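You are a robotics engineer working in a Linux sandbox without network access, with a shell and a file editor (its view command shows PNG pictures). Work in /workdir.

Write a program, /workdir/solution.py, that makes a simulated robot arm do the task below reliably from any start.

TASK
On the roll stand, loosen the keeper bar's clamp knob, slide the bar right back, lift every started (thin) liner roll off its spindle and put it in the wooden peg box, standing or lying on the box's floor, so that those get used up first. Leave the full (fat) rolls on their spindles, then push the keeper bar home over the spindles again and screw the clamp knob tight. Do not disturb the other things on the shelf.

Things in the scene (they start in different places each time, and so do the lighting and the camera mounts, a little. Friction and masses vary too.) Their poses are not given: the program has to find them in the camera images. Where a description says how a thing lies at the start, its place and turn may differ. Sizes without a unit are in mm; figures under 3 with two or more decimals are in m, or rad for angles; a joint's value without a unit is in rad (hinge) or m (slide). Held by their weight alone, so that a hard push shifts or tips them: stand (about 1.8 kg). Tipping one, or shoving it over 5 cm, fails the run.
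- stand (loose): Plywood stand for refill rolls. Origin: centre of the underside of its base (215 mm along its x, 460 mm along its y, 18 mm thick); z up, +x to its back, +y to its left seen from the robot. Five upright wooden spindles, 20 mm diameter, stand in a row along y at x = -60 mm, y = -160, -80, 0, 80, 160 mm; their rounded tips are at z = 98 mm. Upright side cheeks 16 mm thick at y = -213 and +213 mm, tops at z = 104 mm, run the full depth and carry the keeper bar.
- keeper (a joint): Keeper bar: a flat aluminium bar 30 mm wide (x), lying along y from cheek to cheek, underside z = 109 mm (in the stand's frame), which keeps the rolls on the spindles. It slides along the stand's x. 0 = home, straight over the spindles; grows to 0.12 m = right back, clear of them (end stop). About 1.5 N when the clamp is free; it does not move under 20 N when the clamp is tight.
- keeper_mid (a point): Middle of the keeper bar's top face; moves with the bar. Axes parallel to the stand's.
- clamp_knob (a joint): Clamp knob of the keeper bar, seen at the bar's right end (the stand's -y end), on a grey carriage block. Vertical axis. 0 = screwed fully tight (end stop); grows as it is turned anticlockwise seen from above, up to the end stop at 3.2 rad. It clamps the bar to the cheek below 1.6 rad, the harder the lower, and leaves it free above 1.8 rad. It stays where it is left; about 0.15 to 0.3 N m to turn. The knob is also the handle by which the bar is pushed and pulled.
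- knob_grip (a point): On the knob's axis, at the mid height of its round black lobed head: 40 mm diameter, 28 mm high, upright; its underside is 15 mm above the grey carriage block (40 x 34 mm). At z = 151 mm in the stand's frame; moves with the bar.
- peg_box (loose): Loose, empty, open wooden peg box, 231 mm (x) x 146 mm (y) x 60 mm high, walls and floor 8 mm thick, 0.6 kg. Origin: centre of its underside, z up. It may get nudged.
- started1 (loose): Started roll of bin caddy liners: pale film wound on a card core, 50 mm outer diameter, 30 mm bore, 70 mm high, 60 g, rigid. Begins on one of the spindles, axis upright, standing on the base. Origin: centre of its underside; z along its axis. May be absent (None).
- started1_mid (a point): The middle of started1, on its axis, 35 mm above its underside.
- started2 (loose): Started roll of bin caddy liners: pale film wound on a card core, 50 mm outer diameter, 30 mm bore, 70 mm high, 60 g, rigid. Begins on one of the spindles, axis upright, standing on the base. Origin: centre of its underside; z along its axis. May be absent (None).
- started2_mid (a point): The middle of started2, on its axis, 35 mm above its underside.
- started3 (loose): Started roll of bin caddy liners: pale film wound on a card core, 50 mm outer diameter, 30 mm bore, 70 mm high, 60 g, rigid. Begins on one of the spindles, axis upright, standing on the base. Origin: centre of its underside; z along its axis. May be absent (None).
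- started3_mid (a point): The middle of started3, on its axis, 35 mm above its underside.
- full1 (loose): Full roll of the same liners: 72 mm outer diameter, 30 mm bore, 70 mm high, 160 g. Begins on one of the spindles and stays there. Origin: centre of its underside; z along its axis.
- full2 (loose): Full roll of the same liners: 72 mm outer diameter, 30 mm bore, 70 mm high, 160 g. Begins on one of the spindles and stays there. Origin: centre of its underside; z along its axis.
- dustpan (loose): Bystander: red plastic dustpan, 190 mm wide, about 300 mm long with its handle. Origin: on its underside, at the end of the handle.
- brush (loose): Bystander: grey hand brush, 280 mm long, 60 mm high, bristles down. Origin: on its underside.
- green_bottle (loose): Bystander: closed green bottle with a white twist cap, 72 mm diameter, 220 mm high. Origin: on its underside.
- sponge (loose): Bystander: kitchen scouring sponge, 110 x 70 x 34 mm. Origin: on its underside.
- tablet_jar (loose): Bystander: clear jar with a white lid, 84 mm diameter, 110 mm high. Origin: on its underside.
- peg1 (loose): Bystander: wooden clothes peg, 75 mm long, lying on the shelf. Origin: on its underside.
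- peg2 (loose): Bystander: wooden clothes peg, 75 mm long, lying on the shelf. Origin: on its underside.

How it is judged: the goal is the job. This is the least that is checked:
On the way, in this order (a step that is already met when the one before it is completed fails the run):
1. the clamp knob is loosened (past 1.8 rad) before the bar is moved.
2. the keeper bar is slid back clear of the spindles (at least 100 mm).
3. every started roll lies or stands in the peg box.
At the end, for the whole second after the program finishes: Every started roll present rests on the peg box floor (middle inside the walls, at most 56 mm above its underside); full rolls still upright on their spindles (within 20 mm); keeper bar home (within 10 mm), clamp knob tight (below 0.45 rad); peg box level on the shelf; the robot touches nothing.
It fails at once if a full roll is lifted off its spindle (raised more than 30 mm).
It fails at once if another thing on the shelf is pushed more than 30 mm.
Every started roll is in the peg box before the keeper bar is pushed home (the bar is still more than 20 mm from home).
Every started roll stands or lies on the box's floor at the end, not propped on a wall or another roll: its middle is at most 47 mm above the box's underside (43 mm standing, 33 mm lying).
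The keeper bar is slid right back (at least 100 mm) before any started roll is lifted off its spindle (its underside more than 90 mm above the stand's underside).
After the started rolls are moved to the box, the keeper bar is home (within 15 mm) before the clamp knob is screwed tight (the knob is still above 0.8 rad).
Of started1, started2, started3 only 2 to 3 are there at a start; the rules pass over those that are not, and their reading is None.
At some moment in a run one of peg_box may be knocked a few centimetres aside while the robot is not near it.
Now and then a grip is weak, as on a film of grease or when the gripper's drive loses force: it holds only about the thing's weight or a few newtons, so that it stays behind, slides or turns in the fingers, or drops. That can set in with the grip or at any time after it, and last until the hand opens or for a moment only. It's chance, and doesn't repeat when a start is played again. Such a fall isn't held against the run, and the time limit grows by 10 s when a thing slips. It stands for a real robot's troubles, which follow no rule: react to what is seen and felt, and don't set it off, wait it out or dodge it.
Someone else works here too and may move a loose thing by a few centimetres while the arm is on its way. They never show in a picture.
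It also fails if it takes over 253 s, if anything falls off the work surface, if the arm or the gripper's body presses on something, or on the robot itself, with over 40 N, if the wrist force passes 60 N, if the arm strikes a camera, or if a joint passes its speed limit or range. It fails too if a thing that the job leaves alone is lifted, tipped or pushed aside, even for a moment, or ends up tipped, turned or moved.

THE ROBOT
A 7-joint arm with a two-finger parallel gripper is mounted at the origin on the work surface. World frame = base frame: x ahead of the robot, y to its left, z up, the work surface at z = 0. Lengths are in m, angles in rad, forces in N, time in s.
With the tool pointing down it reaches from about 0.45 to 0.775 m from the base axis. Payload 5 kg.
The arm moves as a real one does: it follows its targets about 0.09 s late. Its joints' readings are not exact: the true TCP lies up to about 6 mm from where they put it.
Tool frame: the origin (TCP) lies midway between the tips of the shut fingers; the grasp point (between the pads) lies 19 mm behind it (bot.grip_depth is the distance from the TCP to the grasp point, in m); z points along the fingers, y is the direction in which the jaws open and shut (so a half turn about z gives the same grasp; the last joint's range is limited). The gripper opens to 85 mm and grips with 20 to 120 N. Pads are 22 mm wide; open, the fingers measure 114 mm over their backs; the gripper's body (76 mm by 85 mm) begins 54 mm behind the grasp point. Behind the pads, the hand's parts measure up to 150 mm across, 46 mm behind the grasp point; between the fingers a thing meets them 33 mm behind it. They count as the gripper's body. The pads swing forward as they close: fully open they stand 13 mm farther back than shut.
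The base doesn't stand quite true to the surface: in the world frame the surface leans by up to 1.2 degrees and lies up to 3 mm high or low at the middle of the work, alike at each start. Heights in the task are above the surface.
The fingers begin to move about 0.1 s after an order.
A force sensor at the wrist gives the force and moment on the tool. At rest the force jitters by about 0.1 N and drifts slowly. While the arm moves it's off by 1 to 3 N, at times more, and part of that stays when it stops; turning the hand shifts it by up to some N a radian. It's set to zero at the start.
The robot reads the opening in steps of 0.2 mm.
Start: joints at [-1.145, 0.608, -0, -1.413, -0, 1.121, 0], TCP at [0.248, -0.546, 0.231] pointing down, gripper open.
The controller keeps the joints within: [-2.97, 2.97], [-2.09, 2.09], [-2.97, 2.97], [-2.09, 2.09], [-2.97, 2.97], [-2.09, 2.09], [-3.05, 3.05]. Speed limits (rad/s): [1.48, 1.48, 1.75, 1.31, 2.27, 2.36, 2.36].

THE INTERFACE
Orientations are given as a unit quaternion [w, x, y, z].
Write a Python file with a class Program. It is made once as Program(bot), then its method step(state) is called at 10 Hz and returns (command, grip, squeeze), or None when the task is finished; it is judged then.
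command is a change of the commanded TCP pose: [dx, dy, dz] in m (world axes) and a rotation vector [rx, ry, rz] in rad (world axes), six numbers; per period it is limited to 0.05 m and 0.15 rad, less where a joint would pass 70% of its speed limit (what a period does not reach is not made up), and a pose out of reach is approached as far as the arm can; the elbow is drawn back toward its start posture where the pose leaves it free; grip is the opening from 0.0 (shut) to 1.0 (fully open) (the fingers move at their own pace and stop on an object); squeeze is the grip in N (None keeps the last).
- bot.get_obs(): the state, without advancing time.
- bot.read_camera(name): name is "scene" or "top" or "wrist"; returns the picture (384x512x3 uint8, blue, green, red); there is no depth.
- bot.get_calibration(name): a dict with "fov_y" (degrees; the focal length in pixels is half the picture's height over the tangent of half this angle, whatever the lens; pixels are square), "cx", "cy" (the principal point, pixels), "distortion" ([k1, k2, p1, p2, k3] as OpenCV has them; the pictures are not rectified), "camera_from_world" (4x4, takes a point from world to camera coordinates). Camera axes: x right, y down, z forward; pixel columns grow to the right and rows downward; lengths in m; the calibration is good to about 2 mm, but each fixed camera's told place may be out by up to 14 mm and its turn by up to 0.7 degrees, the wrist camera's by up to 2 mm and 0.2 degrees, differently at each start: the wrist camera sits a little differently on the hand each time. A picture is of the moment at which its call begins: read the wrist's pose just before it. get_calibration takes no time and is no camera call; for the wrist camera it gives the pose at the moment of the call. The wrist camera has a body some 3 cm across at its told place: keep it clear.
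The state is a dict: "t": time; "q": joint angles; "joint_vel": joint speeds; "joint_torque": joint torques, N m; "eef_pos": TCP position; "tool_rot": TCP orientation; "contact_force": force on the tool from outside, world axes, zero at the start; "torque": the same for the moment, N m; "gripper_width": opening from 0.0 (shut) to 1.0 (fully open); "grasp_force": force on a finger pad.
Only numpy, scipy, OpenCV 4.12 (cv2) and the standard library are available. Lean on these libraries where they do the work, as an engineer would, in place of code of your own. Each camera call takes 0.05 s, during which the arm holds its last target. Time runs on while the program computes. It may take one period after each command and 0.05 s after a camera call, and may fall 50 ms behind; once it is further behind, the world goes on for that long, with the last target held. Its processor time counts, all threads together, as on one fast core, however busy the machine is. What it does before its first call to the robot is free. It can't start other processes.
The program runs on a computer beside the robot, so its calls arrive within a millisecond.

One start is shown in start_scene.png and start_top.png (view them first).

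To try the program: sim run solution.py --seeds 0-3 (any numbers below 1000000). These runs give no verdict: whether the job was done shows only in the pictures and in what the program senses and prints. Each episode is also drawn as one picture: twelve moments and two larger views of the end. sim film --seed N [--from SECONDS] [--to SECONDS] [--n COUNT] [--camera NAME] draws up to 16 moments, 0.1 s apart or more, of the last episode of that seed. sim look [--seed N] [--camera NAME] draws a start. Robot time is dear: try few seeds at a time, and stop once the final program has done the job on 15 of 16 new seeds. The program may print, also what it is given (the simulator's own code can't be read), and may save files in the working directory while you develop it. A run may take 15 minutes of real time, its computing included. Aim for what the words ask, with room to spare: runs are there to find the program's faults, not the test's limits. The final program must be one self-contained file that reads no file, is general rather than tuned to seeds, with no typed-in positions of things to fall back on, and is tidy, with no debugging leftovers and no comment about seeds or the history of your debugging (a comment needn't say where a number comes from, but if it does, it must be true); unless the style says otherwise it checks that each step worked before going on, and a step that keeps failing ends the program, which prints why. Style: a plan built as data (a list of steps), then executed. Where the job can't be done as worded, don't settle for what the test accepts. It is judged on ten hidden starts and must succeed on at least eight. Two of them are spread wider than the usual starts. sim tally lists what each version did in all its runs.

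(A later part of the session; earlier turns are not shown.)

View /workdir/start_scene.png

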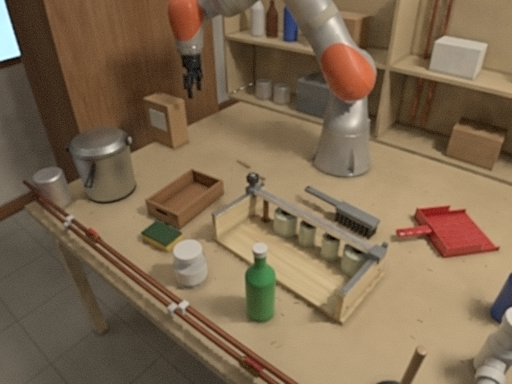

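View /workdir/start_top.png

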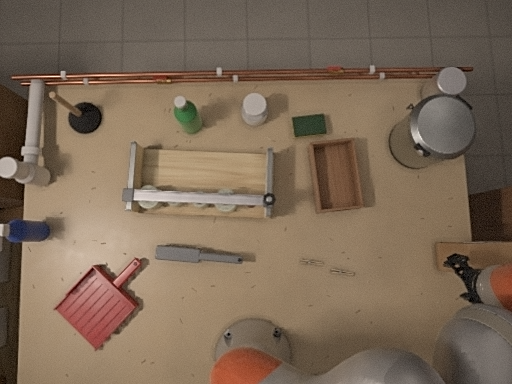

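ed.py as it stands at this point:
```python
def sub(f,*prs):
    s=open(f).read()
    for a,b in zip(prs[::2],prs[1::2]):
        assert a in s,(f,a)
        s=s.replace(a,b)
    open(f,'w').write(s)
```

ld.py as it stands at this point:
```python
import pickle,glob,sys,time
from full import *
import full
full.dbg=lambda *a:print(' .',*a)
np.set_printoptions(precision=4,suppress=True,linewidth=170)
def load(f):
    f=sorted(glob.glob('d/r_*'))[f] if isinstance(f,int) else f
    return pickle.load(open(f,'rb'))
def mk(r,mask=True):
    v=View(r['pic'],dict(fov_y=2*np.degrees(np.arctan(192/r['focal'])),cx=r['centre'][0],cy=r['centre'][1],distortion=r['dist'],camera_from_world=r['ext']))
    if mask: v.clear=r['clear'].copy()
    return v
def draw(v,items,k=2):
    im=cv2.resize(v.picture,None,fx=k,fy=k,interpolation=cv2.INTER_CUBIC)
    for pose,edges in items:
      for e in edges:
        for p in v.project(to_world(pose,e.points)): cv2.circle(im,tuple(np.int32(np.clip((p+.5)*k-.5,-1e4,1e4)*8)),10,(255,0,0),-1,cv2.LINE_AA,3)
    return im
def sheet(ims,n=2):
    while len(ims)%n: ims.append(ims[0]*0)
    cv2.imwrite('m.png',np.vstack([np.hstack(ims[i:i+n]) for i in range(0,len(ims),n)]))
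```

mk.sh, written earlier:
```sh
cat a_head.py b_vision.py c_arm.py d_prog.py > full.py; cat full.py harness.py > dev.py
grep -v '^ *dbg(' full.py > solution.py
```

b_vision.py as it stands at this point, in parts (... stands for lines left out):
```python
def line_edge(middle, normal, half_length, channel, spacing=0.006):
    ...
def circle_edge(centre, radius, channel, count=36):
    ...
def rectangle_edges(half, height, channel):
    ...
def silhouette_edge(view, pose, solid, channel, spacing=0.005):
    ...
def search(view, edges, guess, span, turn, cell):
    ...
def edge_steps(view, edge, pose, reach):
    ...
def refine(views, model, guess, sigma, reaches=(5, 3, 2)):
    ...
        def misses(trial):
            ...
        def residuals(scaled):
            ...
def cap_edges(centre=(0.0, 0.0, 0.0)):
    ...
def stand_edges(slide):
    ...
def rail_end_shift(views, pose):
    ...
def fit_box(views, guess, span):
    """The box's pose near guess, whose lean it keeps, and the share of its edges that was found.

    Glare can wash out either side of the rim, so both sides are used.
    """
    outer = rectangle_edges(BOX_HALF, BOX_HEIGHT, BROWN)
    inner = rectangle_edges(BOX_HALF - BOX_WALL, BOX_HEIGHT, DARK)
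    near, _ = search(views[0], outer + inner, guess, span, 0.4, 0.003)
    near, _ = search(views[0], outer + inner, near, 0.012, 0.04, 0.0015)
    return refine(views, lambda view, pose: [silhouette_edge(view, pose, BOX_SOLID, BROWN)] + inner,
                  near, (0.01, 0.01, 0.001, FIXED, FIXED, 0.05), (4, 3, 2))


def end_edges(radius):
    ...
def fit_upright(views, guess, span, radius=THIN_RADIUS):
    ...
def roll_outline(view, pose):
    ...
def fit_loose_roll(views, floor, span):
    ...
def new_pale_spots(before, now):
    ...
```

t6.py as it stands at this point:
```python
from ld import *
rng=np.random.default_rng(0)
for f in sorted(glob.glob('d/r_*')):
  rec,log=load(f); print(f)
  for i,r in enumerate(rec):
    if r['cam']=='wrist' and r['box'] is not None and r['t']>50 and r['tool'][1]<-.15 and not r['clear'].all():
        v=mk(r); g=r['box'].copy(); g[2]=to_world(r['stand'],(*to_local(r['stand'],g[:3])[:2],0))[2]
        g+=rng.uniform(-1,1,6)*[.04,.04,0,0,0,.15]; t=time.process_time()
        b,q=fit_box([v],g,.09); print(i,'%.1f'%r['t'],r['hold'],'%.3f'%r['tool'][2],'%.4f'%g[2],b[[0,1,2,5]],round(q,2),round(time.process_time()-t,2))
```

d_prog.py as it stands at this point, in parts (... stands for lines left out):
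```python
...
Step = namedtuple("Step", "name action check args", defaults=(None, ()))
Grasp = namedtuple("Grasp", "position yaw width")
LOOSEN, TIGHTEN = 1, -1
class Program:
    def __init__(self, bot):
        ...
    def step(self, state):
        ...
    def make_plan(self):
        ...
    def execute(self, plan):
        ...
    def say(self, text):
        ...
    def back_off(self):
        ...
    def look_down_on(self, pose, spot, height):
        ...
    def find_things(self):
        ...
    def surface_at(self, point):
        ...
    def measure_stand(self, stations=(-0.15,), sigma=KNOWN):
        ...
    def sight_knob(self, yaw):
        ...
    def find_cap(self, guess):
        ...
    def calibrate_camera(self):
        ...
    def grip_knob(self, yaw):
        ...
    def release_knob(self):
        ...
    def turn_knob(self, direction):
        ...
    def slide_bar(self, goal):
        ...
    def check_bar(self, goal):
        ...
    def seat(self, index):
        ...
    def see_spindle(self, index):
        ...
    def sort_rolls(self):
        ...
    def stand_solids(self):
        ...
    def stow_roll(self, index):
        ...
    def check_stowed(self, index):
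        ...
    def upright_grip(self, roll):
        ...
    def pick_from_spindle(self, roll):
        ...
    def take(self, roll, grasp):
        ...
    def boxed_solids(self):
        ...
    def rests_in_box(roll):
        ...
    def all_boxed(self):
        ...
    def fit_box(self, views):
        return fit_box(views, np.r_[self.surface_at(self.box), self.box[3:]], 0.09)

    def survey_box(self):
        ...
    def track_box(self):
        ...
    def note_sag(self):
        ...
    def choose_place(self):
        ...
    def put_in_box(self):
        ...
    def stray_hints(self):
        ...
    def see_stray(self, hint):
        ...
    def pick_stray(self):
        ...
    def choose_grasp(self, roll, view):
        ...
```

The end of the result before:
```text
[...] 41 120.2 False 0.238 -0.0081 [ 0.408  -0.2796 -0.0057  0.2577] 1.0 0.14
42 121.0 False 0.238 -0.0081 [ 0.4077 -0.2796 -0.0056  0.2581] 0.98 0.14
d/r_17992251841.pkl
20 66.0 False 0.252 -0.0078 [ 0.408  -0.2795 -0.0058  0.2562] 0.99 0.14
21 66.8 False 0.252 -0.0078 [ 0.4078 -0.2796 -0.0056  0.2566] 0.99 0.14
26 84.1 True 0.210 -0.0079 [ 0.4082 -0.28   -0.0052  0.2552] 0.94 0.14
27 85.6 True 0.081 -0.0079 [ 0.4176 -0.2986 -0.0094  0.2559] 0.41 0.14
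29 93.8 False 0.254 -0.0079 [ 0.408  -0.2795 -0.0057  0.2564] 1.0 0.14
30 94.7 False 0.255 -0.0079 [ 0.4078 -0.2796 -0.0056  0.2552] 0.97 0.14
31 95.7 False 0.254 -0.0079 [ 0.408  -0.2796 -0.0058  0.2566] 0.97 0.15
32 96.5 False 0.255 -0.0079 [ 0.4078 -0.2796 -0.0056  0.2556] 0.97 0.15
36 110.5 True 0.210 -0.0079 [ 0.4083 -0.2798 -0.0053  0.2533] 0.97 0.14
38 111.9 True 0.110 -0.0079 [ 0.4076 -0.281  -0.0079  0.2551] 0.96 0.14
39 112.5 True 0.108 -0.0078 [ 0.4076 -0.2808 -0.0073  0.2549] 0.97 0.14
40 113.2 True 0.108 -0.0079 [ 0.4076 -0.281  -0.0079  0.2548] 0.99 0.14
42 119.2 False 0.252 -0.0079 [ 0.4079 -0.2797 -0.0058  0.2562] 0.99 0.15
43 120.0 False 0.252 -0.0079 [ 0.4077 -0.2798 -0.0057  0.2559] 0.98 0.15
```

```bash
cd /workdir; python3 - <<'E'
from ed import sub
sub('b_vision.py',"search(views[0], outer + inner, guess, span, 0.4, 0.003)","search(views[0], outer, guess, span, 0.4, 0.003)")
E
sh mk.sh; sed -i 's/; print(i,.*/; (q<.8 or r["tool"][2]<.15) and print(i,r["tool"][2].round(3),b[[0,1,2,5]],round(q,2))/; s/^  for i,r in enumerate(rec):/  for i,r in list(enumerate(rec))*2:/' t6.py; python3 t6.py
```

```text
d/r_17992244359.pkl
d/r_17992249206.pkl
20 0.112 [ 0.3851 -0.2953 -0.0032 -0.1857] 0.86
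28 0.132 [ 0.3851 -0.295  -0.0033 -0.1844] 0.81
20 0.112 [ 0.385  -0.2953 -0.0033 -0.1858] 0.87
28 0.132 [ 0.3851 -0.295  -0.0033 -0.1844] 0.81
d/r_17992249207.pkl
20 0.101 [ 0.4075 -0.2808 -0.0072  0.2548] 0.98
30 0.084 [ 0.4081 -0.2805 -0.0053  0.2556] 0.99
33 0.09 [ 0.4071 -0.2812 -0.0082  0.2556] 0.99
20 0.101 [ 0.4075 -0.2808 -0.0071  0.2547] 0.98
30 0.084 [ 0.4081 -0.2805 -0.0053  0.2556] 0.99
33 0.09 [ 0.4071 -0.2812 -0.0082  0.2555] 0.99
d/r_17992251841.pkl
27 0.081 [ 0.4121 -0.2788 -0.0091  0.2616] 0.64
38 0.11 [ 0.4076 -0.281  -0.0079  0.255 ] 0.96
39 0.108 [ 0.4076 -0.2808 -0.0073  0.2549] 0.97
40 0.108 [ 0.4076 -0.281  -0.008   0.2548] 0.99
27 0.081 [ 0.4121 -0.2788 -0.0091  0.2614] 0.6
38 0.11 [ 0.4076 -0.281  -0.0079  0.255 ] 0.96
39 0.108 [ 0.4077 -0.2808 -0.0073  0.2548] 0.97
40 0.108 [ 0.4076 -0.281  -0.0079  0.2549] 0.99
```

```bash
cd /workdir; python3 - <<'E'
from ed import sub
sub('d_prog.py',"        return fit_box(views, np.r_[self.surface_at(self.box), self.box[3:]], 0.09)","""        guess, shelf = self.box.copy(), self.surface_at(self.box)[2]
        guess[2] = np.clip(guess[2], shelf - 0.004, shelf + 0.004)
        return fit_box(views, guess, 0.09)""")
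E
sh mk.sh; sim run dev.py --seeds 5-8 > o1.txt; grep -v -E "cap|again|upright|done: box any|camerr|spindle " o1.txt
```

```text
seed 5: stopped at 181.12 s: the program stopped with an error, or used up its computing time (181.12 s, 8.07 s of it while the program computed)
  peaks (forces smoothed over 0.04 s; joint_speed as a share of its limit): {'wrist_N': 34.42, 'joint_speed': 0.63}; upsets: ['peg_box knocked at 20.5 s']
  printed:
          . top [ 0.622   0.18    0.      0.      0.     -0.0636] 0.6861 [ 0.582  -0.308   0.      0.      0.     -0.0561] 0.5864
          . stand [ 0.6195  0.1815  0.0009  0.0215 -0.0115 -0.0353] 0.9019 -0.0005
     11.4 s  done: find the stand and the box
     20.4 s  done: calibrate the wrist camera on the knob
          . turned 3.225
     31.7 s  done: loosen the knob
          . slid 0.0013 1
          . stand [ 0.6212  0.1798  0.0009  0.0215 -0.0116 -0.0369] 0.8095 0.1215
     45.0 s  done: slide the bar back
     51.3 s  done: tell the started rolls from the full ones
          . held [-0.0052  0.0004  0.0277] 0.7778 20.5123
          . track [ 0.6564 -0.3254 -0.0103  0.0217 -0.0111 -0.0501] 0.7225
          . held [-0.0009 -0.0001  0.0352] 0.8889 20.8375
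          . place [-0.048   0.024   0.0398] 0.0148
          . track [ 0.6451 -0.3313 -0.0119  0.0217 -0.0111 -0.0472] 0.8235
          . place [-0.048   0.024   0.0398] 0.0148
          . track [ 0.646  -0.3309 -0.0117  0.0217 -0.0111 -0.0479] 0.8286
          . held [-0.0057 -0.0021  0.0269] 0.7778 20.8445
          . placed True 0.0052
          . box [ 0.6536 -0.327  -0.01    0.0217 -0.0111 -0.0432] 0.5907
          . inbox [[-0.0587  0.0212  0.0464 -0.0212  0.012   0.043 ]]
          . held [-0.0047  0.0004  0.0277] 0.7778 4.5607
          . track [ 0.6457 -0.3294 -0.0102  0.0217 -0.0111 -0.0489] 0.5083
          . held [-0.0009  0.0001  0.0318] 0.9722 20.883
          . place [0.044  0.024  0.0432] 0.0156
          . track [ 0.6543 -0.3308 -0.0102  0.0217 -0.0111 -0.046 ] 0.6129
          . place [0.044  0.024  0.0432] 0.0156
          . track [ 0.6537 -0.3307 -0.0102  0.0217 -0.0111 -0.0446] 0.6567
          . held [-0.0037 -0.0004  0.0284] 0.8056 20.8877
          . placed True 0.0094
          . box [ 0.6532 -0.3276 -0.0079  0.0217 -0.0111 -0.0462] 0.5405
          . inbox [[-0.0578  0.0216  0.0459 -0.0212  0.0121  0.046 ]
     [ 0.0442  0.0218  0.0452 -0.0212  0.0121  0.046 ]]
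          . held [-0.0052  0.0005  0.0266] 0.8611 20.5034
          . track [ 0.6539 -0.3294 -0.008   0.0217 -0.0111 -0.0475] 0.5824
          . held [-0.0009  0.0001  0.034 ] 1.0 20.9042
          . place [ 0.012  -0.028   0.0398] 0.0077
          . place [-0.008  -0.008   0.0398] 0.0081
          . track [ 0.6456 -0.3273 -0.008   0.0217 -0.0111 -0.0487] 0.3924
          . box [ 0.6502 -0.329  -0.001   0.0217 -0.0111 -0.0485] 0.875
          . inbox [[-0.054   0.0224  0.0437 -0.0212  0.0121  0.0482]
     [ 0.0464  0.0227  0.0432 -0.0212  0.0121  0.0482]]
          . place [ 0.016  -0.028   0.0398] 0.009
          . place [-0.004  -0.008   0.0398] 0.0084
          . track [ 0.6473 -0.3279 -0.0056  0.0217 -0.0111 -0.0505] 0.3962
          . box [ 0.6502 -0.3291 -0.0007  0.0217 -0.0111 -0.0488] 0.872
          . inbox [[-0.054   0.0223  0.0435 -0.0212  0.0121  0.0485]
     [ 0.0464  0.0228  0.0429 -0.0212  0.0121  0.0485]]
          . place [ 0.016  -0.028   0.0398] 0.0091
          . place [-0.004  -0.008   0.0398] 0.0085
          . track [ 0.6473 -0.328  -0.0055  0.0217 -0.0111 -0.0504] 0.4025
          . box [ 0.6502 -0.3291 -0.0007  0.0217 -0.0111 -0.0483] 0.874
          . inbox [[-0.054   0.0223  0.0435 -0.0212  0.0121  0.0481]
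     [ 0.0464  0.0227  0.0428 -0.0212  0.0121  0.0481]]
          . place [ 0.016  -0.028   0.0398] 0.009
          . place [-0.004  -0.008   0.0398] 0.0085
          . track [ 0.6473 -0.3279 -0.0056  0.0217 -0.0111 -0.0508] 0.3899
          . box [ 0.6502 -0.3291 -0.0007  0.0217 -0.0111 -0.0483] 0.868
          . inbox [[-0.054   0.0223  0.0435 -0.0212  0.0121  0.0481]
     [ 0.0464  0.0227  0.0428 -0.0212  0.0121  0.0481]]
    119.4 s  trouble: the box keeps moving
          . track [ 0.6507 -0.3288 -0.0011  0.0217 -0.0111 -0.0479] 0.7722
          . held [-0.001   0.0001  0.0338] 0.9722 20.9165
          . place [ 0.016 -0.028  0.04 ] 0.009
          . place [-0.004 -0.008  0.04 ] 0.0085
          . track [ 0.6543 -0.3281 -0.0057  0.0217 -0.0111 -0.0472] 0.4214
          . box [ 0.6503 -0.329  -0.0007  0.0217 -0.0111 -0.0481] 0.8835
          . inbox [[-0.0541  0.0223  0.0435 -0.0212  0.0121  0.0478]
     [ 0.0464  0.0226  0.043  -0.0212  0.0121  0.0478]]
          . place [ 0.016 -0.028  0.04 ] 0.0089
          . place [-0.004 -0.008  0.04 ] 0.0085
          . track [ 0.6473 -0.3279 -0.0055  0.0217 -0.0111 -0.0506] 0.4151
          . box [ 0.6502 -0.3291 -0.0007  0.0217 -0.0111 -0.0485] 0.8635
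          . inbox [[-0.054   0.0224  0.0435 -0.0212  0.0121  0.0483]
     [ 0.0464  0.0227  0.0428 -0.0212  0.0121  0.0483]]
          . place [ 0.016 -0.028  0.04 ] 0.0091
          . place [-0.004 -0.008  0.04 ] 0.0084
          . track [ 0.6473 -0.3279 -0.0055  0.0217 -0.0111 -0.0499] 0.4088
          . box [ 0.6503 -0.3291 -0.0007  0.0217 -0.0111 -0.0482] 0.8715
          . inbox [[-0.054   0.0223  0.0436 -0.0212  0.0121  0.048 ]
     [ 0.0463  0.0228  0.0429 -0.0212  0.0121  0.048 ]]
          . place [ 0.016 -0.028  0.04 ] 0.0091
          . place [-0.004 -0.008  0.04 ] 0.0085
          . track [ 0.6473 -0.3279 -0.0056  0.0217 -0.0111 -0.0501] 0.4088
          . box [ 0.6502 -0.3291 -0.0007  0.0217 -0.0111 -0.0483] 0.8715
          . inbox [[-0.054   0.0224  0.0435 -0.0212  0.0121  0.048 ]
     [ 0.0464  0.0227  0.0429 -0.0212  0.0121  0.048 ]]
    140.0 s  trouble: the box keeps moving
          . track [ 0.6508 -0.3289 -0.0011  0.0217 -0.0111 -0.0482] 0.7944
          . held [-0.0008  0.0001  0.0341] 1.0 20.9195
          . place [ 0.016  -0.028   0.0398] 0.0091
          . place [-0.004  -0.008   0.0398] 0.0085
          . track [ 0.6542 -0.3282 -0.0056  0.0217 -0.0111 -0.0477] 0.4025
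          . box [ 0.6502 -0.329  -0.0007  0.0217 -0.0111 -0.0484] 0.884
          . inbox [[-0.0541  0.0223  0.0435 -0.0212  0.0121  0.0481]
     [ 0.0464  0.0226  0.043  -0.0212  0.0121  0.0481]]Traceback (most recent call last):
      File "/workdir/dev.py", line 1117, in step
        if c is None: _pk.dump((_REC,_LOG),open(s.fn,'wb')); print(s.fn)
                      ~~~~~~~~^^^^^^^^^^^^^^^^^^^^^^^^^^^^^
    OSError: [Errno 27] File too large
    
          . place [ 0.016  -0.028   0.0398] 0.0089
          . place [-0.004  -0.008   0.0398] 0.0085
          . track [ 0.6473 -0.328  -0.0055  0.0217 -0.0111 -0.0506] 0.4403
          . box [ 0.6502 -0.3291 -0.0007  0.0217 -0.0111 -0.0488] 0.866
          . inbox [[-0.054   0.0223  0.0436 -0.0212  0.0121  0.0486]
     [ 0.0464  0.0228  0.0429 -0.0212  0.0121  0.0486]]
          . place [ 0.016  -0.028   0.0398] 0.0091
          . place [-0.004  -0.008   0.0398] 0.0085
          . track [ 0.6472 -0.3279 -0.0056  0.0217 -0.0111 -0.0489] 0.3899
          . box [ 0.6502 -0.3291 -0.0007  0.0217 -0.0111 -0.0485] 0.874
          . inbox [[-0.054   0.0224  0.0436 -0.0212  0.0121  0.0482]
     [ 0.0464  0.0228  0.0429 -0.0212  0.0121  0.0482]]
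          . place [ 0.016  -0.028   0.0398] 0.0091
          . place [-0.004  -0.008   0.0398] 0.0084
          . track [ 0.6472 -0.3278 -0.0056  0.0217 -0.0111 -0.049 ] 0.4151
          . box [ 0.6502 -0.329  -0.0007  0.0217 -0.0111 -0.0482] 0.872
          . inbox [[-0.054   0.0223  0.0436 -0.0212  0.0121  0.048 ]
     [ 0.0464  0.0227  0.043  -0.0212  0.0121  0.048 ]]
    160.5 s  trouble: the box keeps moving
          . track [ 0.6508 -0.329  -0.0011  0.0217 -0.0111 -0.0489] 0.8167
          . held [-0.001   0.      0.0339] 0.9722 20.921
          . place [ 0.016 -0.028  0.04 ] 0.009
          . place [-0.004 -0.008  0.04 ] 0.0084
          . track [ 0.6543 -0.3282 -0.0055  0.0217 -0.0111 -0.0488] 0.3836
          . box [ 0.6502 -0.3291 -0.0007  0.0217 -0.0111 -0.0487] 0.8735
          . inbox [[-0.0541  0.0223  0.0433 -0.0212  0.0121  0.0484]
     [ 0.0464  0.0226  0.043  -0.0212  0.0121  0.0484]]
          . place [ 0.016 -0.028  0.04 ] 0.009
          . place [-0.004 -0.008  0.04 ] 0.0086
          . track [ 0.6472 -0.3279 -0.0056  0.0217 -0.0111 -0.0505] 0.4151
          . box [ 0.6502 -0.329  -0.0007  0.0217 -0.0111 -0.0482] 0.8737
          . inbox [[-0.054   0.0223  0.0435 -0.0212  0.0121  0.048 ]
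     [ 0.0464  0.0227  0.0428 -0.0212  0.0121  0.048 ]]
          . place [ 0.016 -0.028  0.04 ] 0.009
          . place [-0.004 -0.008  0.04 ] 0.0084
          . track [ 0.6473 -0.328  -0.0055  0.0217 -0.0111 -0.0501] 0.4151
          . box [ 0.6502 -0.3291 -0.0008  0.0217 -0.0111 -0.0485] 0.864
          . inbox [[-0.054   0.0223  0.0436 -0.0212  0.0121  0.0483]
     [ 0.0464  0.0228  0.0429 -0.0212  0.0121  0.0483]]
          . place [ 0.016 -0.028  0.04 ] 0.0091
          . place [-0.004 -0.008  0.04 ] 0.0085
          . track [ 0.6473 -0.3279 -0.0056  0.0217 -0.0111 -0.0498] 0.4088
          . box [ 0.6502 -0.329  -0.0007  0.0217 -0.0111 -0.0483] 0.866
          . inbox [[-0.054   0.0223  0.0436 -0.0212  0.0121  0.0481]
     [ 0.0464  0.0226  0.043  -0.0212  0.0121  0.0481]]
    180.6 s  trouble: the box keeps moving
seed 6: ran (138.62 s, 2.42 s of it while the program computed)
  peaks (forces smoothed over 0.04 s; joint_speed as a share of its limit): {'wrist_N': 36.78, 'joint_speed': 0.5}; upsets: ['peg_box knocked at 7.7 s']
  printed:
          . top [0.55  0.104 0.    0.    0.    0.   ] 0.6907 [ 0.542  -0.316   0.      0.      0.      0.0561] 0.5274
          . stand [ 0.5533  0.1108 -0.0002  0.0173 -0.0058 -0.005 ] 0.9498 -0.001
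     10.7 s  done: find the stand and the box
     19.8 s  done: calibrate the wrist camera on the knob
          . turned 3.165
     30.7 s  done: loosen the knob
          . slid 0.0013 1
          . stand [ 0.5553  0.1076 -0.0001  0.0173 -0.0058 -0.0069] 0.7874 0.121
     43.9 s  done: slide the bar back
     50.2 s  done: tell the started rolls from the full ones
          . held [-0.0056 -0.0022  0.0271] 0.7778 20.5882
          . track [ 0.5482 -0.2795 -0.0085  0.0169 -0.0068  0.0176] 0.8967
          . held [-0.0007 -0.0003  0.0348] 0.9722 20.8907
          . place [-0.048   0.024   0.0396] 0.0149
          . track [ 0.5406 -0.282  -0.0082  0.0169 -0.0068  0.0143] 0.9106
          . place [-0.048   0.024   0.0396] 0.0149
          . track [ 0.5411 -0.2819 -0.0078  0.0169 -0.0068  0.0141] 0.9626
          . held [-0.0009 -0.0003  0.0345] 0.9722 20.9011
          . placed True 0.0087
          . box [ 0.5438 -0.2802 -0.0004  0.0169 -0.0068  0.0164] 0.973
          . inbox [[-0.0528  0.0238  0.043  -0.0171  0.0066 -0.0165]]
          . held [-0.0012 -0.0003  0.0336] 0.9167 20.528
          . track [ 0.5443 -0.2803 -0.0005  0.0169 -0.0068  0.0152] 0.9071
          . held [-0.0009 -0.0002  0.0342] 0.9722 20.7471
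          . place [0.044  0.024  0.0467] 0.0158
          . track [ 0.5464 -0.2811 -0.0045  0.0169 -0.0068  0.0137] 0.8108
          . held [-0.0012 -0.0002  0.0338] 1.0 20.7551
          . placed True 0.002
          . box [ 0.5439 -0.2803  0.0001  0.0169 -0.0068  0.0161] 0.9768
          . inbox [[-0.0527  0.0239  0.043  -0.0171  0.0066 -0.0162]
     [ 0.0433  0.0247  0.0435 -0.0171  0.0066 -0.0162]]
          . held [-0.0014 -0.0002  0.0339] 0.8889 20.5335
          . track [ 0.5442 -0.2803 -0.0003  0.0169 -0.0068  0.0156] 0.918
          . held [-0.0012 -0.0003  0.0343] 0.9167 20.8246
          . place [ 0.     -0.024   0.0469] 0.0123
          . track [ 0.5448 -0.2802  0.0006  0.0169 -0.0068  0.0163] 0.9329
          . held [-0.0012 -0.0003  0.0343] 0.9167 20.8326
          . placed True -0.0033
          . box [ 0.5439 -0.2803  0.0003  0.0169 -0.0068  0.016 ] 0.9768
          . inbox [[-0.0527  0.0238  0.043  -0.0171  0.0066 -0.0161]
     [-0.0013 -0.0229  0.0435 -0.0171  0.0066 -0.0161]
     [ 0.0433  0.0247  0.0433 -0.0171  0.0066 -0.0161]]
          . slid 0.0007 1
          . stand [ 0.5545  0.1075 -0.0001  0.0174 -0.0058 -0.011 ] 0.8725 -0.0015
    120.5 s  done: push the bar home
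          . turned -3.225
    135.8 s  done: tighten the knob
          . stand [ 0.5545  0.1074 -0.0001  0.0174 -0.0058 -0.0107] 0.8926 -0.0015
    137.2 s  done: see that the bar stayed home
    137.2 s  the job is done
    d/r_17992254520.pkl
seed 7: stopped at 263.01 s: out of time (263.01 s, 5.6 s of it while the program computed)
  peaks (forces smoothed over 0.04 s; joint_speed as a share of its limit): {'wrist_N': 31.07, 'joint_speed': 0.49}; upsets: ['peg_box knocked at 12.3 s']
  printed:
          . top [ 0.626   0.22    0.      0.      0.     -0.0318] 0.6809 [ 0.434  -0.36    0.      0.      0.     -0.2805] 0.5894
          . stand [ 0.6328  0.2216  0.0033  0.0132  0.0015 -0.0528] 0.919 -0.0025
     11.3 s  done: find the stand and the box
     20.3 s  done: calibrate the wrist camera on the knob
          . turned 3.105
     30.7 s  done: loosen the knob
          . slid 0.0033 1
          . stand [ 0.6326  0.2193  0.0033  0.0132  0.0015 -0.0564] 0.7795 0.1195
     43.6 s  done: slide the bar back
     49.9 s  done: tell the started rolls from the full ones
          . held [-0.0044 -0.      0.0288] 0.7222 20.4985
          . track [ 0.3837 -0.3424 -0.0043  0.0125  0.0044 -0.3004] 0.8368
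          . held [-0.001  -0.0001  0.0328] 1.0 20.8557
          . place [-0.048   0.024   0.0433] 0.015
          . track [ 0.3842 -0.3433 -0.0037  0.0125  0.0044 -0.3002] 0.7768
          . held [-0.0011 -0.0001  0.0327] 1.0 20.8596
          . placed True -0.0002
          . box [ 0.3831 -0.3426 -0.0039  0.0125  0.0044 -0.2981] 0.9035
          . inbox [[-0.0484  0.0251  0.0435 -0.0132 -0.0006  0.2981]]
          . held [-0.0053 -0.0003  0.029 ] 0.7778 10.2918
          . track [ 0.3839 -0.3425 -0.0039  0.0125  0.0044 -0.2975] 0.8232
          . held [-0.0012  0.0002  0.0338] 1.0 10.2969
          . place [0.044  0.024  0.0426] 0.0154
          . track [ 0.3843 -0.3431 -0.0038  0.0125  0.0044 -0.3012] 0.8308
          . held [-0.0014  0.0001  0.0335] 1.0 10.296
          . placed False -0.004
          . box [ 0.3831 -0.3426 -0.0037  0.0125  0.0044 -0.2975] 0.8919
          .   lying [ 0.4461 -0.3317  0.0425 -0.      1.443  -0.2408] 0.5379 3754 0.3767
          .   lying [ 0.4429 -0.3374  0.0723 -0.      1.5505 -0.4468] 0.5241 4656 0.3187
          .   lying [ 0.4407 -0.3423  0.0714 -0.      1.8057 -0.8667] 0.473 4867 0.3135
          . inbox []
     91.5 s  trouble: a started roll does not rest on the box's floor
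          . box [ 0.3833 -0.3423 -0.0039  0.0125  0.0044 -0.298 ] 0.888
          .   lying [ 0.4458 -0.3306  0.0476 -0.      1.7543 -0.2554] 0.5541 4112 0.3541
          .   lying [ 0.4408 -0.3352  0.0796  0.      1.6116 -0.2907] 0.5473 4941 0.3149
          .   lying [ 0.4395 -0.341   0.0737 -0.      1.6414 -0.913 ] 0.469 4809 0.3244
          . inbox []
          . hints [array([ 0.3536, -0.3047,  0.0433]), array([ 0.442 , -0.3294,  0.0433])]
          . still 0.8108
          . held [ 0.0011 -0.0001  0.0343] 0.9444 20.6514
          . track [ 0.3836 -0.3429 -0.0038  0.0125  0.0044 -0.2976] 0.8242
          . held [ 0.001  -0.      0.0339] 1.0 20.8505
          . place [-0.048   0.024   0.0477] 0.0151
          . track [ 0.3843 -0.3435 -0.0031  0.0125  0.0044 -0.2991] 0.7217
          . held [ 0.001  -0.      0.0341] 1.0 20.8597
          . placed False -0.004
          . box [ 0.3831 -0.3427 -0.0037  0.0125  0.0044 -0.2983] 0.9035
          . inbox [[-0.0481  0.0227  0.0434 -0.0132 -0.0006  0.2984]
     [ 0.043   0.0256  0.0435 -0.0132 -0.0006  0.2984]]
          . held [-0.0057 -0.0006  0.0284] 0.7778 20.3647
          . track [ 0.3839 -0.3424 -0.0038  0.0125  0.0044 -0.2986] 0.8297
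          . held [-0.0015 -0.0001  0.0334] 0.9722 20.8126
          . place [ 0.016  -0.028   0.0423] 0.01
          . place [ 0.     -0.012   0.0423] 0.0075
          . track [ 0.3846 -0.343  -0.0035  0.0125  0.0044 -0.296 ] 0.5094
          . held [-0.0015 -0.0001  0.0334] 0.9722 20.8183
          . placed True 0.0013
          . box [ 0.3831 -0.3426 -0.0039  0.0125  0.0044 -0.2982] 0.9266
          .   lying [ 0.3737 -0.3662  0.0584 -0.      2.0482 -0.4656] 0.4662 4947 0.3252
          .   lying [ 0.4452 -0.3353  0.0717  0.      1.4917 -0.3048] 0.6552 4540 0.3289
          .   lying [ 0.4027 -0.3582  0.0763  0.      1.1036  0.8396] 0.4865 5297 0.4882
          . inbox []
    149.9 s  trouble: a started roll does not rest on the box's floor
          . box [ 0.3833 -0.3422 -0.0041  0.0125  0.0044 -0.2987] 0.9286
          .   lying [ 0.374  -0.3655  0.0585  0.      2.0057 -0.4763] 0.5077 4830 0.3282
          .   lying [ 0.4009 -0.3604  0.0579  0.      1.3558  0.8194] 0.4189 4512 0.523
          .   lying [ 0.4027 -0.3578  0.0744 -0.      1.1569  0.8397] 0.4662 5153 0.5067
          . inbox [[-0.0481  0.0226  0.0435 -0.0132 -0.0006  0.2987]]
          . hints [array([ 0.4199, -0.3467,  0.0433])]
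          . still 0.8649
          . held [0.0019 0.     0.036 ] 1.0 20.6028
          . track [ 0.3836 -0.343  -0.0037  0.0125  0.0044 -0.2973] 0.8681
          . held [0.0018 0.0001 0.0358] 1.0 20.917
          . place [0.044  0.024  0.0475] 0.0152
          . track [ 0.3841 -0.3433 -0.0039  0.0125  0.0044 -0.3007] 0.8686
          . held [0.0015 0.     0.0352] 1.0 20.9278
          . placed False -0.004
          . box [ 0.3831 -0.3427 -0.0038  0.0125  0.0044 -0.2974] 0.9266
          .   lying [ 0.4217 -0.3401  0.0418 -0.      1.6227  0.5257] 0.4189 3898 0.5226
          .   lying [ 0.4028 -0.3589  0.0729 -0.      1.1407  0.8019] 0.4932 5176 0.5133
          .   lying [ 0.4028 -0.3596  0.0703 -0.      1.4184  0.7906] 0.4276 4767 0.5263
          . inbox []
    185.4 s  trouble: a started roll does not rest on the box's floor
          . box [ 0.3833 -0.3423 -0.004   0.0125  0.0044 -0.2982] 0.9286
          . inbox [[-0.0481  0.0226  0.0434 -0.0132 -0.0006  0.2982]
     [ 0.0151 -0.0267  0.0439 -0.0132 -0.0006  0.2982]
     [ 0.043   0.0223  0.0436 -0.0132 -0.0006  0.2982]]
          . box [ 0.3833 -0.3424 -0.0039  0.0125  0.0044 -0.2977] 0.9073
          .   lying [ 0.3738 -0.3659  0.0581 -0.      2.021  -0.4623] 0.3581 4921 0.326
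          .   lying [ 0.4027 -0.3591  0.069   0.      1.1957  0.8061] 0.4865 5003 0.5199
          .   lying [ 0.4031 -0.3583  0.0752 -0.      1.1097  0.8141] 0.5068 5282 0.5081
          . inbox []
    199.1 s  trouble: a started roll does not rest on the box's floor
          . box [ 0.3833 -0.3422 -0.004   0.0125  0.0044 -0.2977] 0.9073
          .   lying [ 0.3738 -0.3647  0.0654 -0.      2.1219 -0.4783] 0.5154 4998 0.3237
          .   lying [ 0.4028 -0.3586  0.071   0.      1.1273  0.8069] 0.4797 5059 0.5159
          .   lying [ 0.4031 -0.3581  0.0762 -0.      1.0827  0.8101] 0.4662 5314 0.5066
          . inbox [[-0.0481  0.0226  0.0436 -0.0132 -0.0006  0.2977]]
          . hints [array([ 0.4196, -0.3479,  0.0433])]
          . still 0.9324
          . held [ 0.0013 -0.0001  0.0353] 1.0 20.5909
          . track [ 0.3838 -0.3427 -0.0037  0.0125  0.0044 -0.2982] 0.8681
          . held [0.0017 0.     0.0358] 1.0 20.919
          . place [0.044  0.024  0.0468] 0.0151
          . track [ 0.3842 -0.3432 -0.0037  0.0125  0.0044 -0.3019] 0.8613
          . held [0.0017 0.     0.0359] 1.0 20.9305
          . placed False -0.004
          . box [ 0.3831 -0.3426 -0.0038  0.0125  0.0044 -0.2982] 0.9247
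          . inbox [[-0.0481  0.0227  0.0436 -0.0132 -0.0006  0.2982]
     [ 0.015  -0.0268  0.0437 -0.0132 -0.0006  0.2982]
     [ 0.0435  0.0227  0.0435 -0.0132 -0.0006  0.2982]]
          . slid -0.0 0
          . stand [ 0.6313  0.2194  0.0033  0.0132  0.0015 -0.0512] 0.8027 -0.002
    248.5 s  done: push the bar home
          . turned -3.225
seed 8: ran (135.71 s, 2.36 s of it while the program computed)
  peaks (forces smoothed over 0.04 s; joint_speed as a share of its limit): {'wrist_N': 43.41, 'joint_speed': 0.49}; upsets: ['peg_box knocked at 24.7 s', 'peg_box was moved 16 mm at 24.8 s']
  printed:
          . top [0.61   0.124  0.     0.     0.     0.1273] 0.7175 [ 0.598  -0.232   0.      0.      0.     -0.1122] 0.611
          . stand [ 0.6051  0.134   0.0014  0.0169 -0.0114  0.1269] 0.9021 -0.001
     11.0 s  done: find the stand and the box
     20.1 s  done: calibrate the wrist camera on the knob
          . turned 3.135
     30.7 s  done: loosen the knob
          . slid 0.0019 1
          . stand [ 0.6056  0.1303  0.0014  0.0169 -0.0114  0.1225] 0.8125 0.122
     43.8 s  done: slide the bar back
     50.2 s  done: tell the started rolls from the full ones
          . held [-0.0053  0.0005  0.0276] 0.6667 20.4886
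          . track [ 0.6146 -0.2057 -0.0038  0.0191 -0.0071 -0.1121] 0.7989
          . held [-0.0004 -0.      0.0347] 1.0 20.8227
          . place [-0.048   0.024   0.0403] 0.015
          . track [ 0.6099 -0.2072 -0.0038  0.0191 -0.0071 -0.1128] 0.9565
          . held [-0.0003  0.      0.0348] 1.0 20.8323
          . placed True 0.0077
          . box [ 0.6114 -0.206   0.0013  0.0191 -0.0071 -0.1118] 0.9498
          . inbox [[-0.0465  0.025   0.0435 -0.0182  0.0092  0.1116]]
          . held [-0.0062 -0.001   0.0271] 0.75 20.4451
          . track [ 0.612  -0.2059  0.0016  0.0191 -0.0071 -0.1138] 1.0
          . held [-0.0008 -0.      0.0338] 1.0 20.7944
          . place [0.044  0.024  0.0406] 0.0145
          . track [ 0.6126 -0.2063  0.0019  0.0191 -0.0071 -0.111 ] 0.9535
          . held [-0.0008  0.0001  0.0339] 0.9444 20.8049
          . placed True 0.0038
          . box [ 0.6115 -0.2059  0.0017  0.0191 -0.0071 -0.1128] 0.944
          . inbox [[-0.0465  0.0247  0.0434 -0.0182  0.0092  0.1126]
     [ 0.0432  0.0243  0.0431 -0.0182  0.0092  0.1126]]
          . held [-0.0058 -0.0015  0.027 ] 0.7222 20.4911
          . track [ 0.612  -0.2061  0.0016  0.0191 -0.0071 -0.1122] 1.0
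          . held [-0.0011 -0.      0.0334] 0.9722 20.8199
          . place [ 0.012  -0.028   0.0409] 0.0105
          . place [ 0.     -0.012   0.0409] 0.0066
          . track [ 0.613  -0.2061  0.0022  0.0191 -0.0071 -0.1122] 0.7736
          . held [-0.0011  0.      0.0334] 1.0 20.8265
          . placed True 0.0037
          . box [ 0.6114 -0.2061  0.0017  0.0191 -0.0071 -0.1119] 0.9324
          . inbox [[-0.0464  0.0249  0.0432 -0.0182  0.0092  0.1117]
     [ 0.0106 -0.0276  0.0434 -0.0182  0.0092  0.1117]
     [ 0.0433  0.0244  0.0433 -0.0182  0.0092  0.1117]]
          . slid 0.0009 1
          . stand [ 0.6046  0.1302  0.0014  0.0169 -0.0114  0.1183] 0.9128 -0.0005
    117.7 s  done: push the bar home
          . turned -3.225
    132.8 s  done: tighten the knob
          . stand [ 0.6046  0.13    0.0014  0.0169 -0.0114  0.1175] 0.8993 -0.0005
    134.2 s  done: see that the bar stayed home
    134.2 s  the job is done
    d/r_17992254519.pkl
seed 5 drawn, picture: /workdir/pics/film_10_5.png
seed 6 drawn, picture: /workdir/pics/film_10_6.png
seed 7 drawn, picture: /workdir/pics/film_10_7.png
seed 8 drawn, picture: /workdir/pics/film_10_8.png
4 run
```

```bash
cd /workdir; ls -la d; grep upright o1.txt | awk '{print $NF}' | tr '\n' ' '; grep -E "spindle [0-9] 0|again|camerr" o1.txt | head -70; sim film --seed 7 --from 89 --to 92 --n 4 --camera wrist
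```

```text
total 248568
drwxr-xr-x 2 agent agent     4096 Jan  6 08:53 .
drwxr-xr-x 4 agent agent     4096 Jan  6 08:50 ..
-rw-r--r-- 1 agent agent 12687604 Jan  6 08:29 e1_1799224196.pkl
-rw-r--r-- 1 agent agent  6497797 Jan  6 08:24 probe_1799223841.pkl
-rw-r--r-- 1 agent agent 22882236 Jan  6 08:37 r_17992244359.pkl
-rw-r--r-- 1 agent agent 30566336 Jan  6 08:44 r_17992249206.pkl
-rw-r--r-- 1 agent agent 34512371 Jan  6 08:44 r_17992249207.pkl
-rw-r--r-- 1 agent agent 40163567 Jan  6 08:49 r_17992251841.pkl
-rw-r--r-- 1 agent agent 67108864 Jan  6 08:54 r_17992254519.pkl
-rw-r--r-- 1 agent agent 40091397 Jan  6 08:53 r_17992254520.pkl
0.9074 0.9074 0.8889 0.9352 0.9074 0.9444 0.9259 0.9444 0.9167 0.9352 0.9167 0.9444 0.9074 0.9444 0.9167 0.9444 0.9167 0.9444 0.9167 0.9444 0.9074 0.9352 0.9167 0.9537 0.9074 0.9444 0.9167 0.9444 0.9167 0.9444 0.9074 0.9444 0.9167 0.9352 0.9074 0.9537 0.9537 0.9167 0.9167 0.9167 0.8704 0.7593 0.75 0.75 0.8148 0.787 0.9444 0.75 0.7778 0.75 0.8704 0.75 0.7593 0.7685 0.9537 0.75 0.7593 0.75 0.8333 0.7593 0.7685 0.9352 0.8704 0.8704 0.8889 0.8796 0.8981 0.8241           . camerr [-0.0022 -0.0005 -0.    ]
          . spindle 4 0.036 [0.33, 0.98] [-0.0013 -0.0019  0.0002]
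          . spindle 3 0.036 [0.3, 0.94] [-0.0014 -0.0013  0.0004]
          . spindle 2 0.025 [0.94, 0.33] [-0.0009  0.0003  0.0002]
          . spindle 1 0.025 [0.94, 0.31] [-0.0017  0.0007  0.    ]
          . spindle 0 0.025 [0.94, 0.37] [-0.0013 -0.0011 -0.    ]
          . spindle 0 0.025 [0.94, 0.39] [-0.0014 -0.0011 -0.0001]
          . again [0.0009 0.002  0.0012] 0.9259
          . spindle 1 0.025 [0.94, 0.33] [-0.0017  0.0006 -0.0001]
          . again [0.0009 0.0019 0.0009] 0.963
          . spindle 2 0.025 [0.96, 0.31] [-0.0009  0.0003  0.0003]
          . again [0.0009 0.0015 0.0009] 0.963
          . camerr [-0.0037 -0.0005  0.    ]
          . spindle 4 0.036 [0.31, 0.93] [-0.001  -0.003   0.0007]
          . spindle 3 0.025 [0.96, 0.35] [-0.0025 -0.0026  0.0001]
          . spindle 2 0.025 [0.94, 0.37] [-0.0021 -0.      0.0008]
          . spindle 1 0.036 [0.33, 0.96] [ 0.0004 -0.0024  0.0011]
          . spindle 0 0.025 [0.94, 0.41] [ 0.0018 -0.0006  0.0008]
          . spindle 0 0.025 [0.96, 0.37] [ 0.0017 -0.0006  0.0007]
          . again [0.0006 0.0011 0.0025] 0.9444
          . spindle 2 0.025 [0.96, 0.35] [-0.002  -0.0002  0.0007]
          . again [0.0005 0.0011 0.002 ] 0.8889
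          . spindle 3 0.025 [0.93, 0.3] [-0.0025 -0.0028  0.0001]
          . again [0.0007 0.0016 0.0016] 0.9074
          . camerr [-0.0026  0.0007  0.    ]
          . spindle 4 0.025 [0.91, 0.35] [-0.0035 -0.0022 -0.0005]
          . spindle 3 0.025 [0.94, 0.33] [-0.0006 -0.0005 -0.0005]
          . spindle 2 0.036 [0.28, 0.93] [-0.0024 -0.0013 -0.    ]
          . spindle 1 0.025 [0.96, 0.39] [-0.0002 -0.0011 -0.0003]
          . spindle 0 0.036 [0.31, 0.94] [-0.001   0.0003  0.0001]
          . spindle 1 0.025 [0.96, 0.37] [-0.0003 -0.0011 -0.0004]
          . again [0.0008 0.0008 0.0013] 0.8148
          . spindle 3 0.025 [1.0, 0.33] [-0.0004 -0.0006 -0.0005]
          . again [0.0007 0.0016 0.0008] 0.8889
          . spindle 3 0.036 [0.2, 0.3] [ 0.0009 -0.0021 -0.0003]
          . spindle 4 0.025 [0.91, 0.33] [-0.0035 -0.0022 -0.0004]
          . again [0.0008 0.0013 0.0015] 0.8889
          . spindle 4 0.036 [0.22, 0.39] [-0.001  -0.0006 -0.0001]
          . spindle 4 0.036 [0.19, 0.35] [-0.0015 -0.0007  0.0003]
          . spindle 4 0.036 [0.2, 0.31] [-0.001  -0.0006 -0.0001]
          . camerr [-0.0038  0.0007  0.    ]
          . spindle 4 0.025 [0.93, 0.35] [ 0.     -0.0027  0.    ]
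          . spindle 3 0.036 [0.31, 0.96] [-0.0016 -0.0013  0.0003]
          . spindle 2 0.025 [0.94, 0.31] [-0.0011 -0.0023  0.0001]
          . spindle 1 0.036 [0.31, 0.96] [-0.0009 -0.0013  0.0003]
          . spindle 0 0.025 [0.93, 0.35] [ 0.002  -0.0009  0.0006]
          . spindle 0 0.025 [0.91, 0.31] [ 0.002  -0.0009  0.0006]
          . again [0.0009 0.0016 0.001 ] 0.7407
          . spindle 2 0.025 [0.94, 0.33] [-0.001  -0.0025  0.0002]
          . again [0.0007 0.0017 0.0008] 0.7778
          . spindle 4 0.025 [0.94, 0.35] [ 0.0001 -0.0028  0.0001]
          . again [0.0009 0.0017 0.0008] 0.7963
picture: /workdir/pics/part_0_7.png
```

View /workdir/pics/part_0_7.png

```bash
cd /workdir; rm d/r_17992254519.pkl; cat > t8.py <<'E'
from ld import *
import full
# stand model calibration: residual-minimising heights
sets=[]
for f in sorted(glob.glob('d/r_*')):
    rec,log=load(f)
    rs=[r for r in rec if r['cam']=='wrist' and r['t']<13 and r['tool'][2]>.265 and r['tool'][1]>-.1][-3:]
    S=[r for r in rec if r['t']>14][0]['stand']
    sets.append(([mk(r) for r in rs],S,rec))
for rail,bar,knob in [(.108,.114,.166),(.106,.114,.166),(.105,.112,.166),(.105,.114,.166),(.106,.116,.166),(.108,.114,.169),(.105,.112,.168)]:
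    full.RAIL_TOP,full.BAR_TOP,full.KNOB_TOP=rail,bar,knob
    e=stand_edges(0);print(rail,bar,knob)
    for vs,S,_ in sets:
        p,q=refine(vs,lambda*_:e,S,ROUGH); print('   ',len(vs),p[2:5],round(q,2),to_world(p,(-.06,-.213,knob))[2].round(4))
print('cap size heights')
for vs,S,rec in sets:
    out=[]
    for r in rec:
        if r['cam']=='wrist' and r['t']<35 and r['tool'][2]<.22:
            g=np.r_[to_world(S,(-.06,-.213,.166)),0,0,0];v=mk(r,False)
            n,_=search(v,cap_edges(),g,.012,0,.001);p,q=refine([v],lambda*_:cap_edges(),n,(.01,.01,.02)+(FIXED,)*3);out.append(p[2])
    print(np.array(out))
E
python3 t8.py
```

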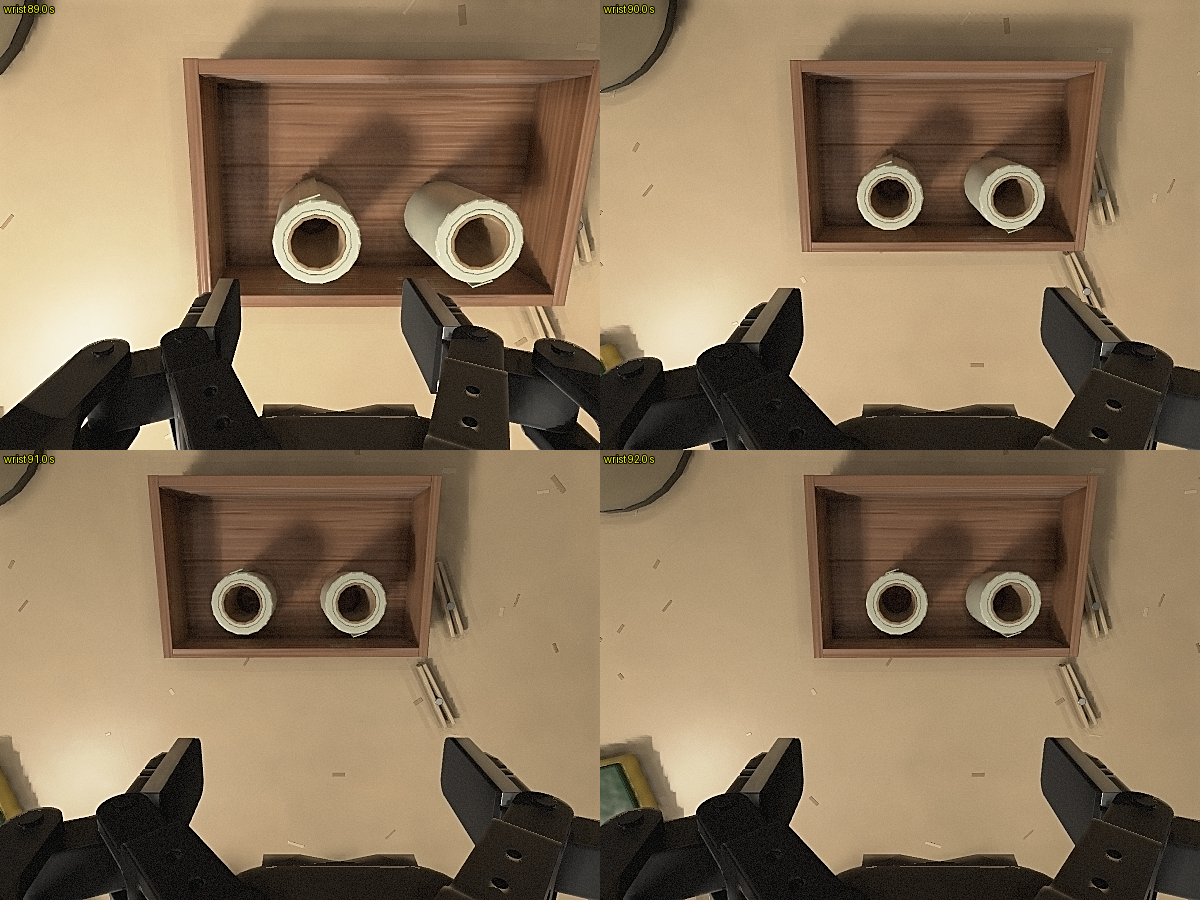

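```text
0.108 0.114 0.166
    3 [-0.0012  0.0235 -0.0161] 0.74 0.1587
    3 [ 0.0034  0.0171 -0.0109] 0.91 0.1651
    3 [-0.0004  0.02   -0.0096] 0.9 0.1607
    3 [-0.0004  0.0194 -0.0095] 0.87 0.1608
    3 [-0.0009  0.0229 -0.0095] 0.98 0.1596
0.106 0.114 0.166
    3 [ 0.001   0.0225 -0.0145] 0.71 0.1613
    3 [ 0.0053  0.0167 -0.0125] 0.9 0.1669
    3 [ 0.0014  0.0204 -0.0109] 0.91 0.1623
    3 [ 0.0014  0.0201 -0.0107] 0.87 0.1624
    3 [ 0.0007  0.0236 -0.0101] 0.97 0.161
0.105 0.112 0.166
    3 [ 0.0018  0.0231 -0.0158] 0.72 0.1619
    3 [ 0.0061  0.0172 -0.0076] 0.91 0.1679
    3 [ 0.0024  0.0198 -0.0084] 0.91 0.1637
    3 [ 0.0025  0.0194 -0.0087] 0.88 0.1638
    3 [ 0.0017  0.0242 -0.0066] 0.97 0.1621
0.105 0.114 0.166
    3 [ 0.0018  0.0227 -0.0152] 0.68 0.162
    3 [ 0.0061  0.0172 -0.0132] 0.91 0.1676
    3 [ 0.0023  0.0204 -0.0116] 0.9 0.1632
    3 [ 0.0022  0.0206 -0.0121] 0.87 0.1631
    3 [ 0.0016  0.0244 -0.0114] 0.98 0.1617
0.106 0.116 0.166
    3 [ 0.0014  0.0206 -0.0119] 0.67 0.1623
    3 [ 0.0052  0.0166 -0.0173] 0.9 0.1665
    3 [ 0.0013  0.0204 -0.0136] 0.89 0.1621
    3 [ 0.0012  0.021  -0.0142] 0.87 0.1618
    3 [ 0.0007  0.024  -0.0145] 0.97 0.1606
0.108 0.114 0.169
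    3 [-0.0012  0.0235 -0.0161] 0.74 0.1617
    3 [ 0.0032  0.0173 -0.0057] 0.91 0.1682
    3 [-0.0004  0.0193 -0.007 ] 0.9 0.164
    3 [-0.0004  0.0189 -0.0068] 0.87 0.1641
    3 [-0.0011  0.0231 -0.0049] 0.98 0.1627
0.105 0.112 0.168
    3 [ 0.0018  0.0231 -0.0158] 0.72 0.1639
    3 [ 0.0061  0.0175 -0.0043] 0.88 0.1701
    3 [ 0.0024  0.0194 -0.0082] 0.91 0.1657
    3 [ 0.0025  0.0186 -0.0077] 0.87 0.166
    3 [ 0.0016  0.0241 -0.0056] 0.96 0.1641
cap size heights
[0.1659 0.1636 0.1631 0.1649]
[0.1673 0.1681 0.1676 0.1674 0.1648 0.1659]
[0.1633 0.165  0.164  0.1661 0.1622 0.1609]
[0.1629 0.165  0.1639 0.166  0.1617 0.1609]
[0.167  0.1685 0.1689 0.1684 0.1646 0.1644]
```

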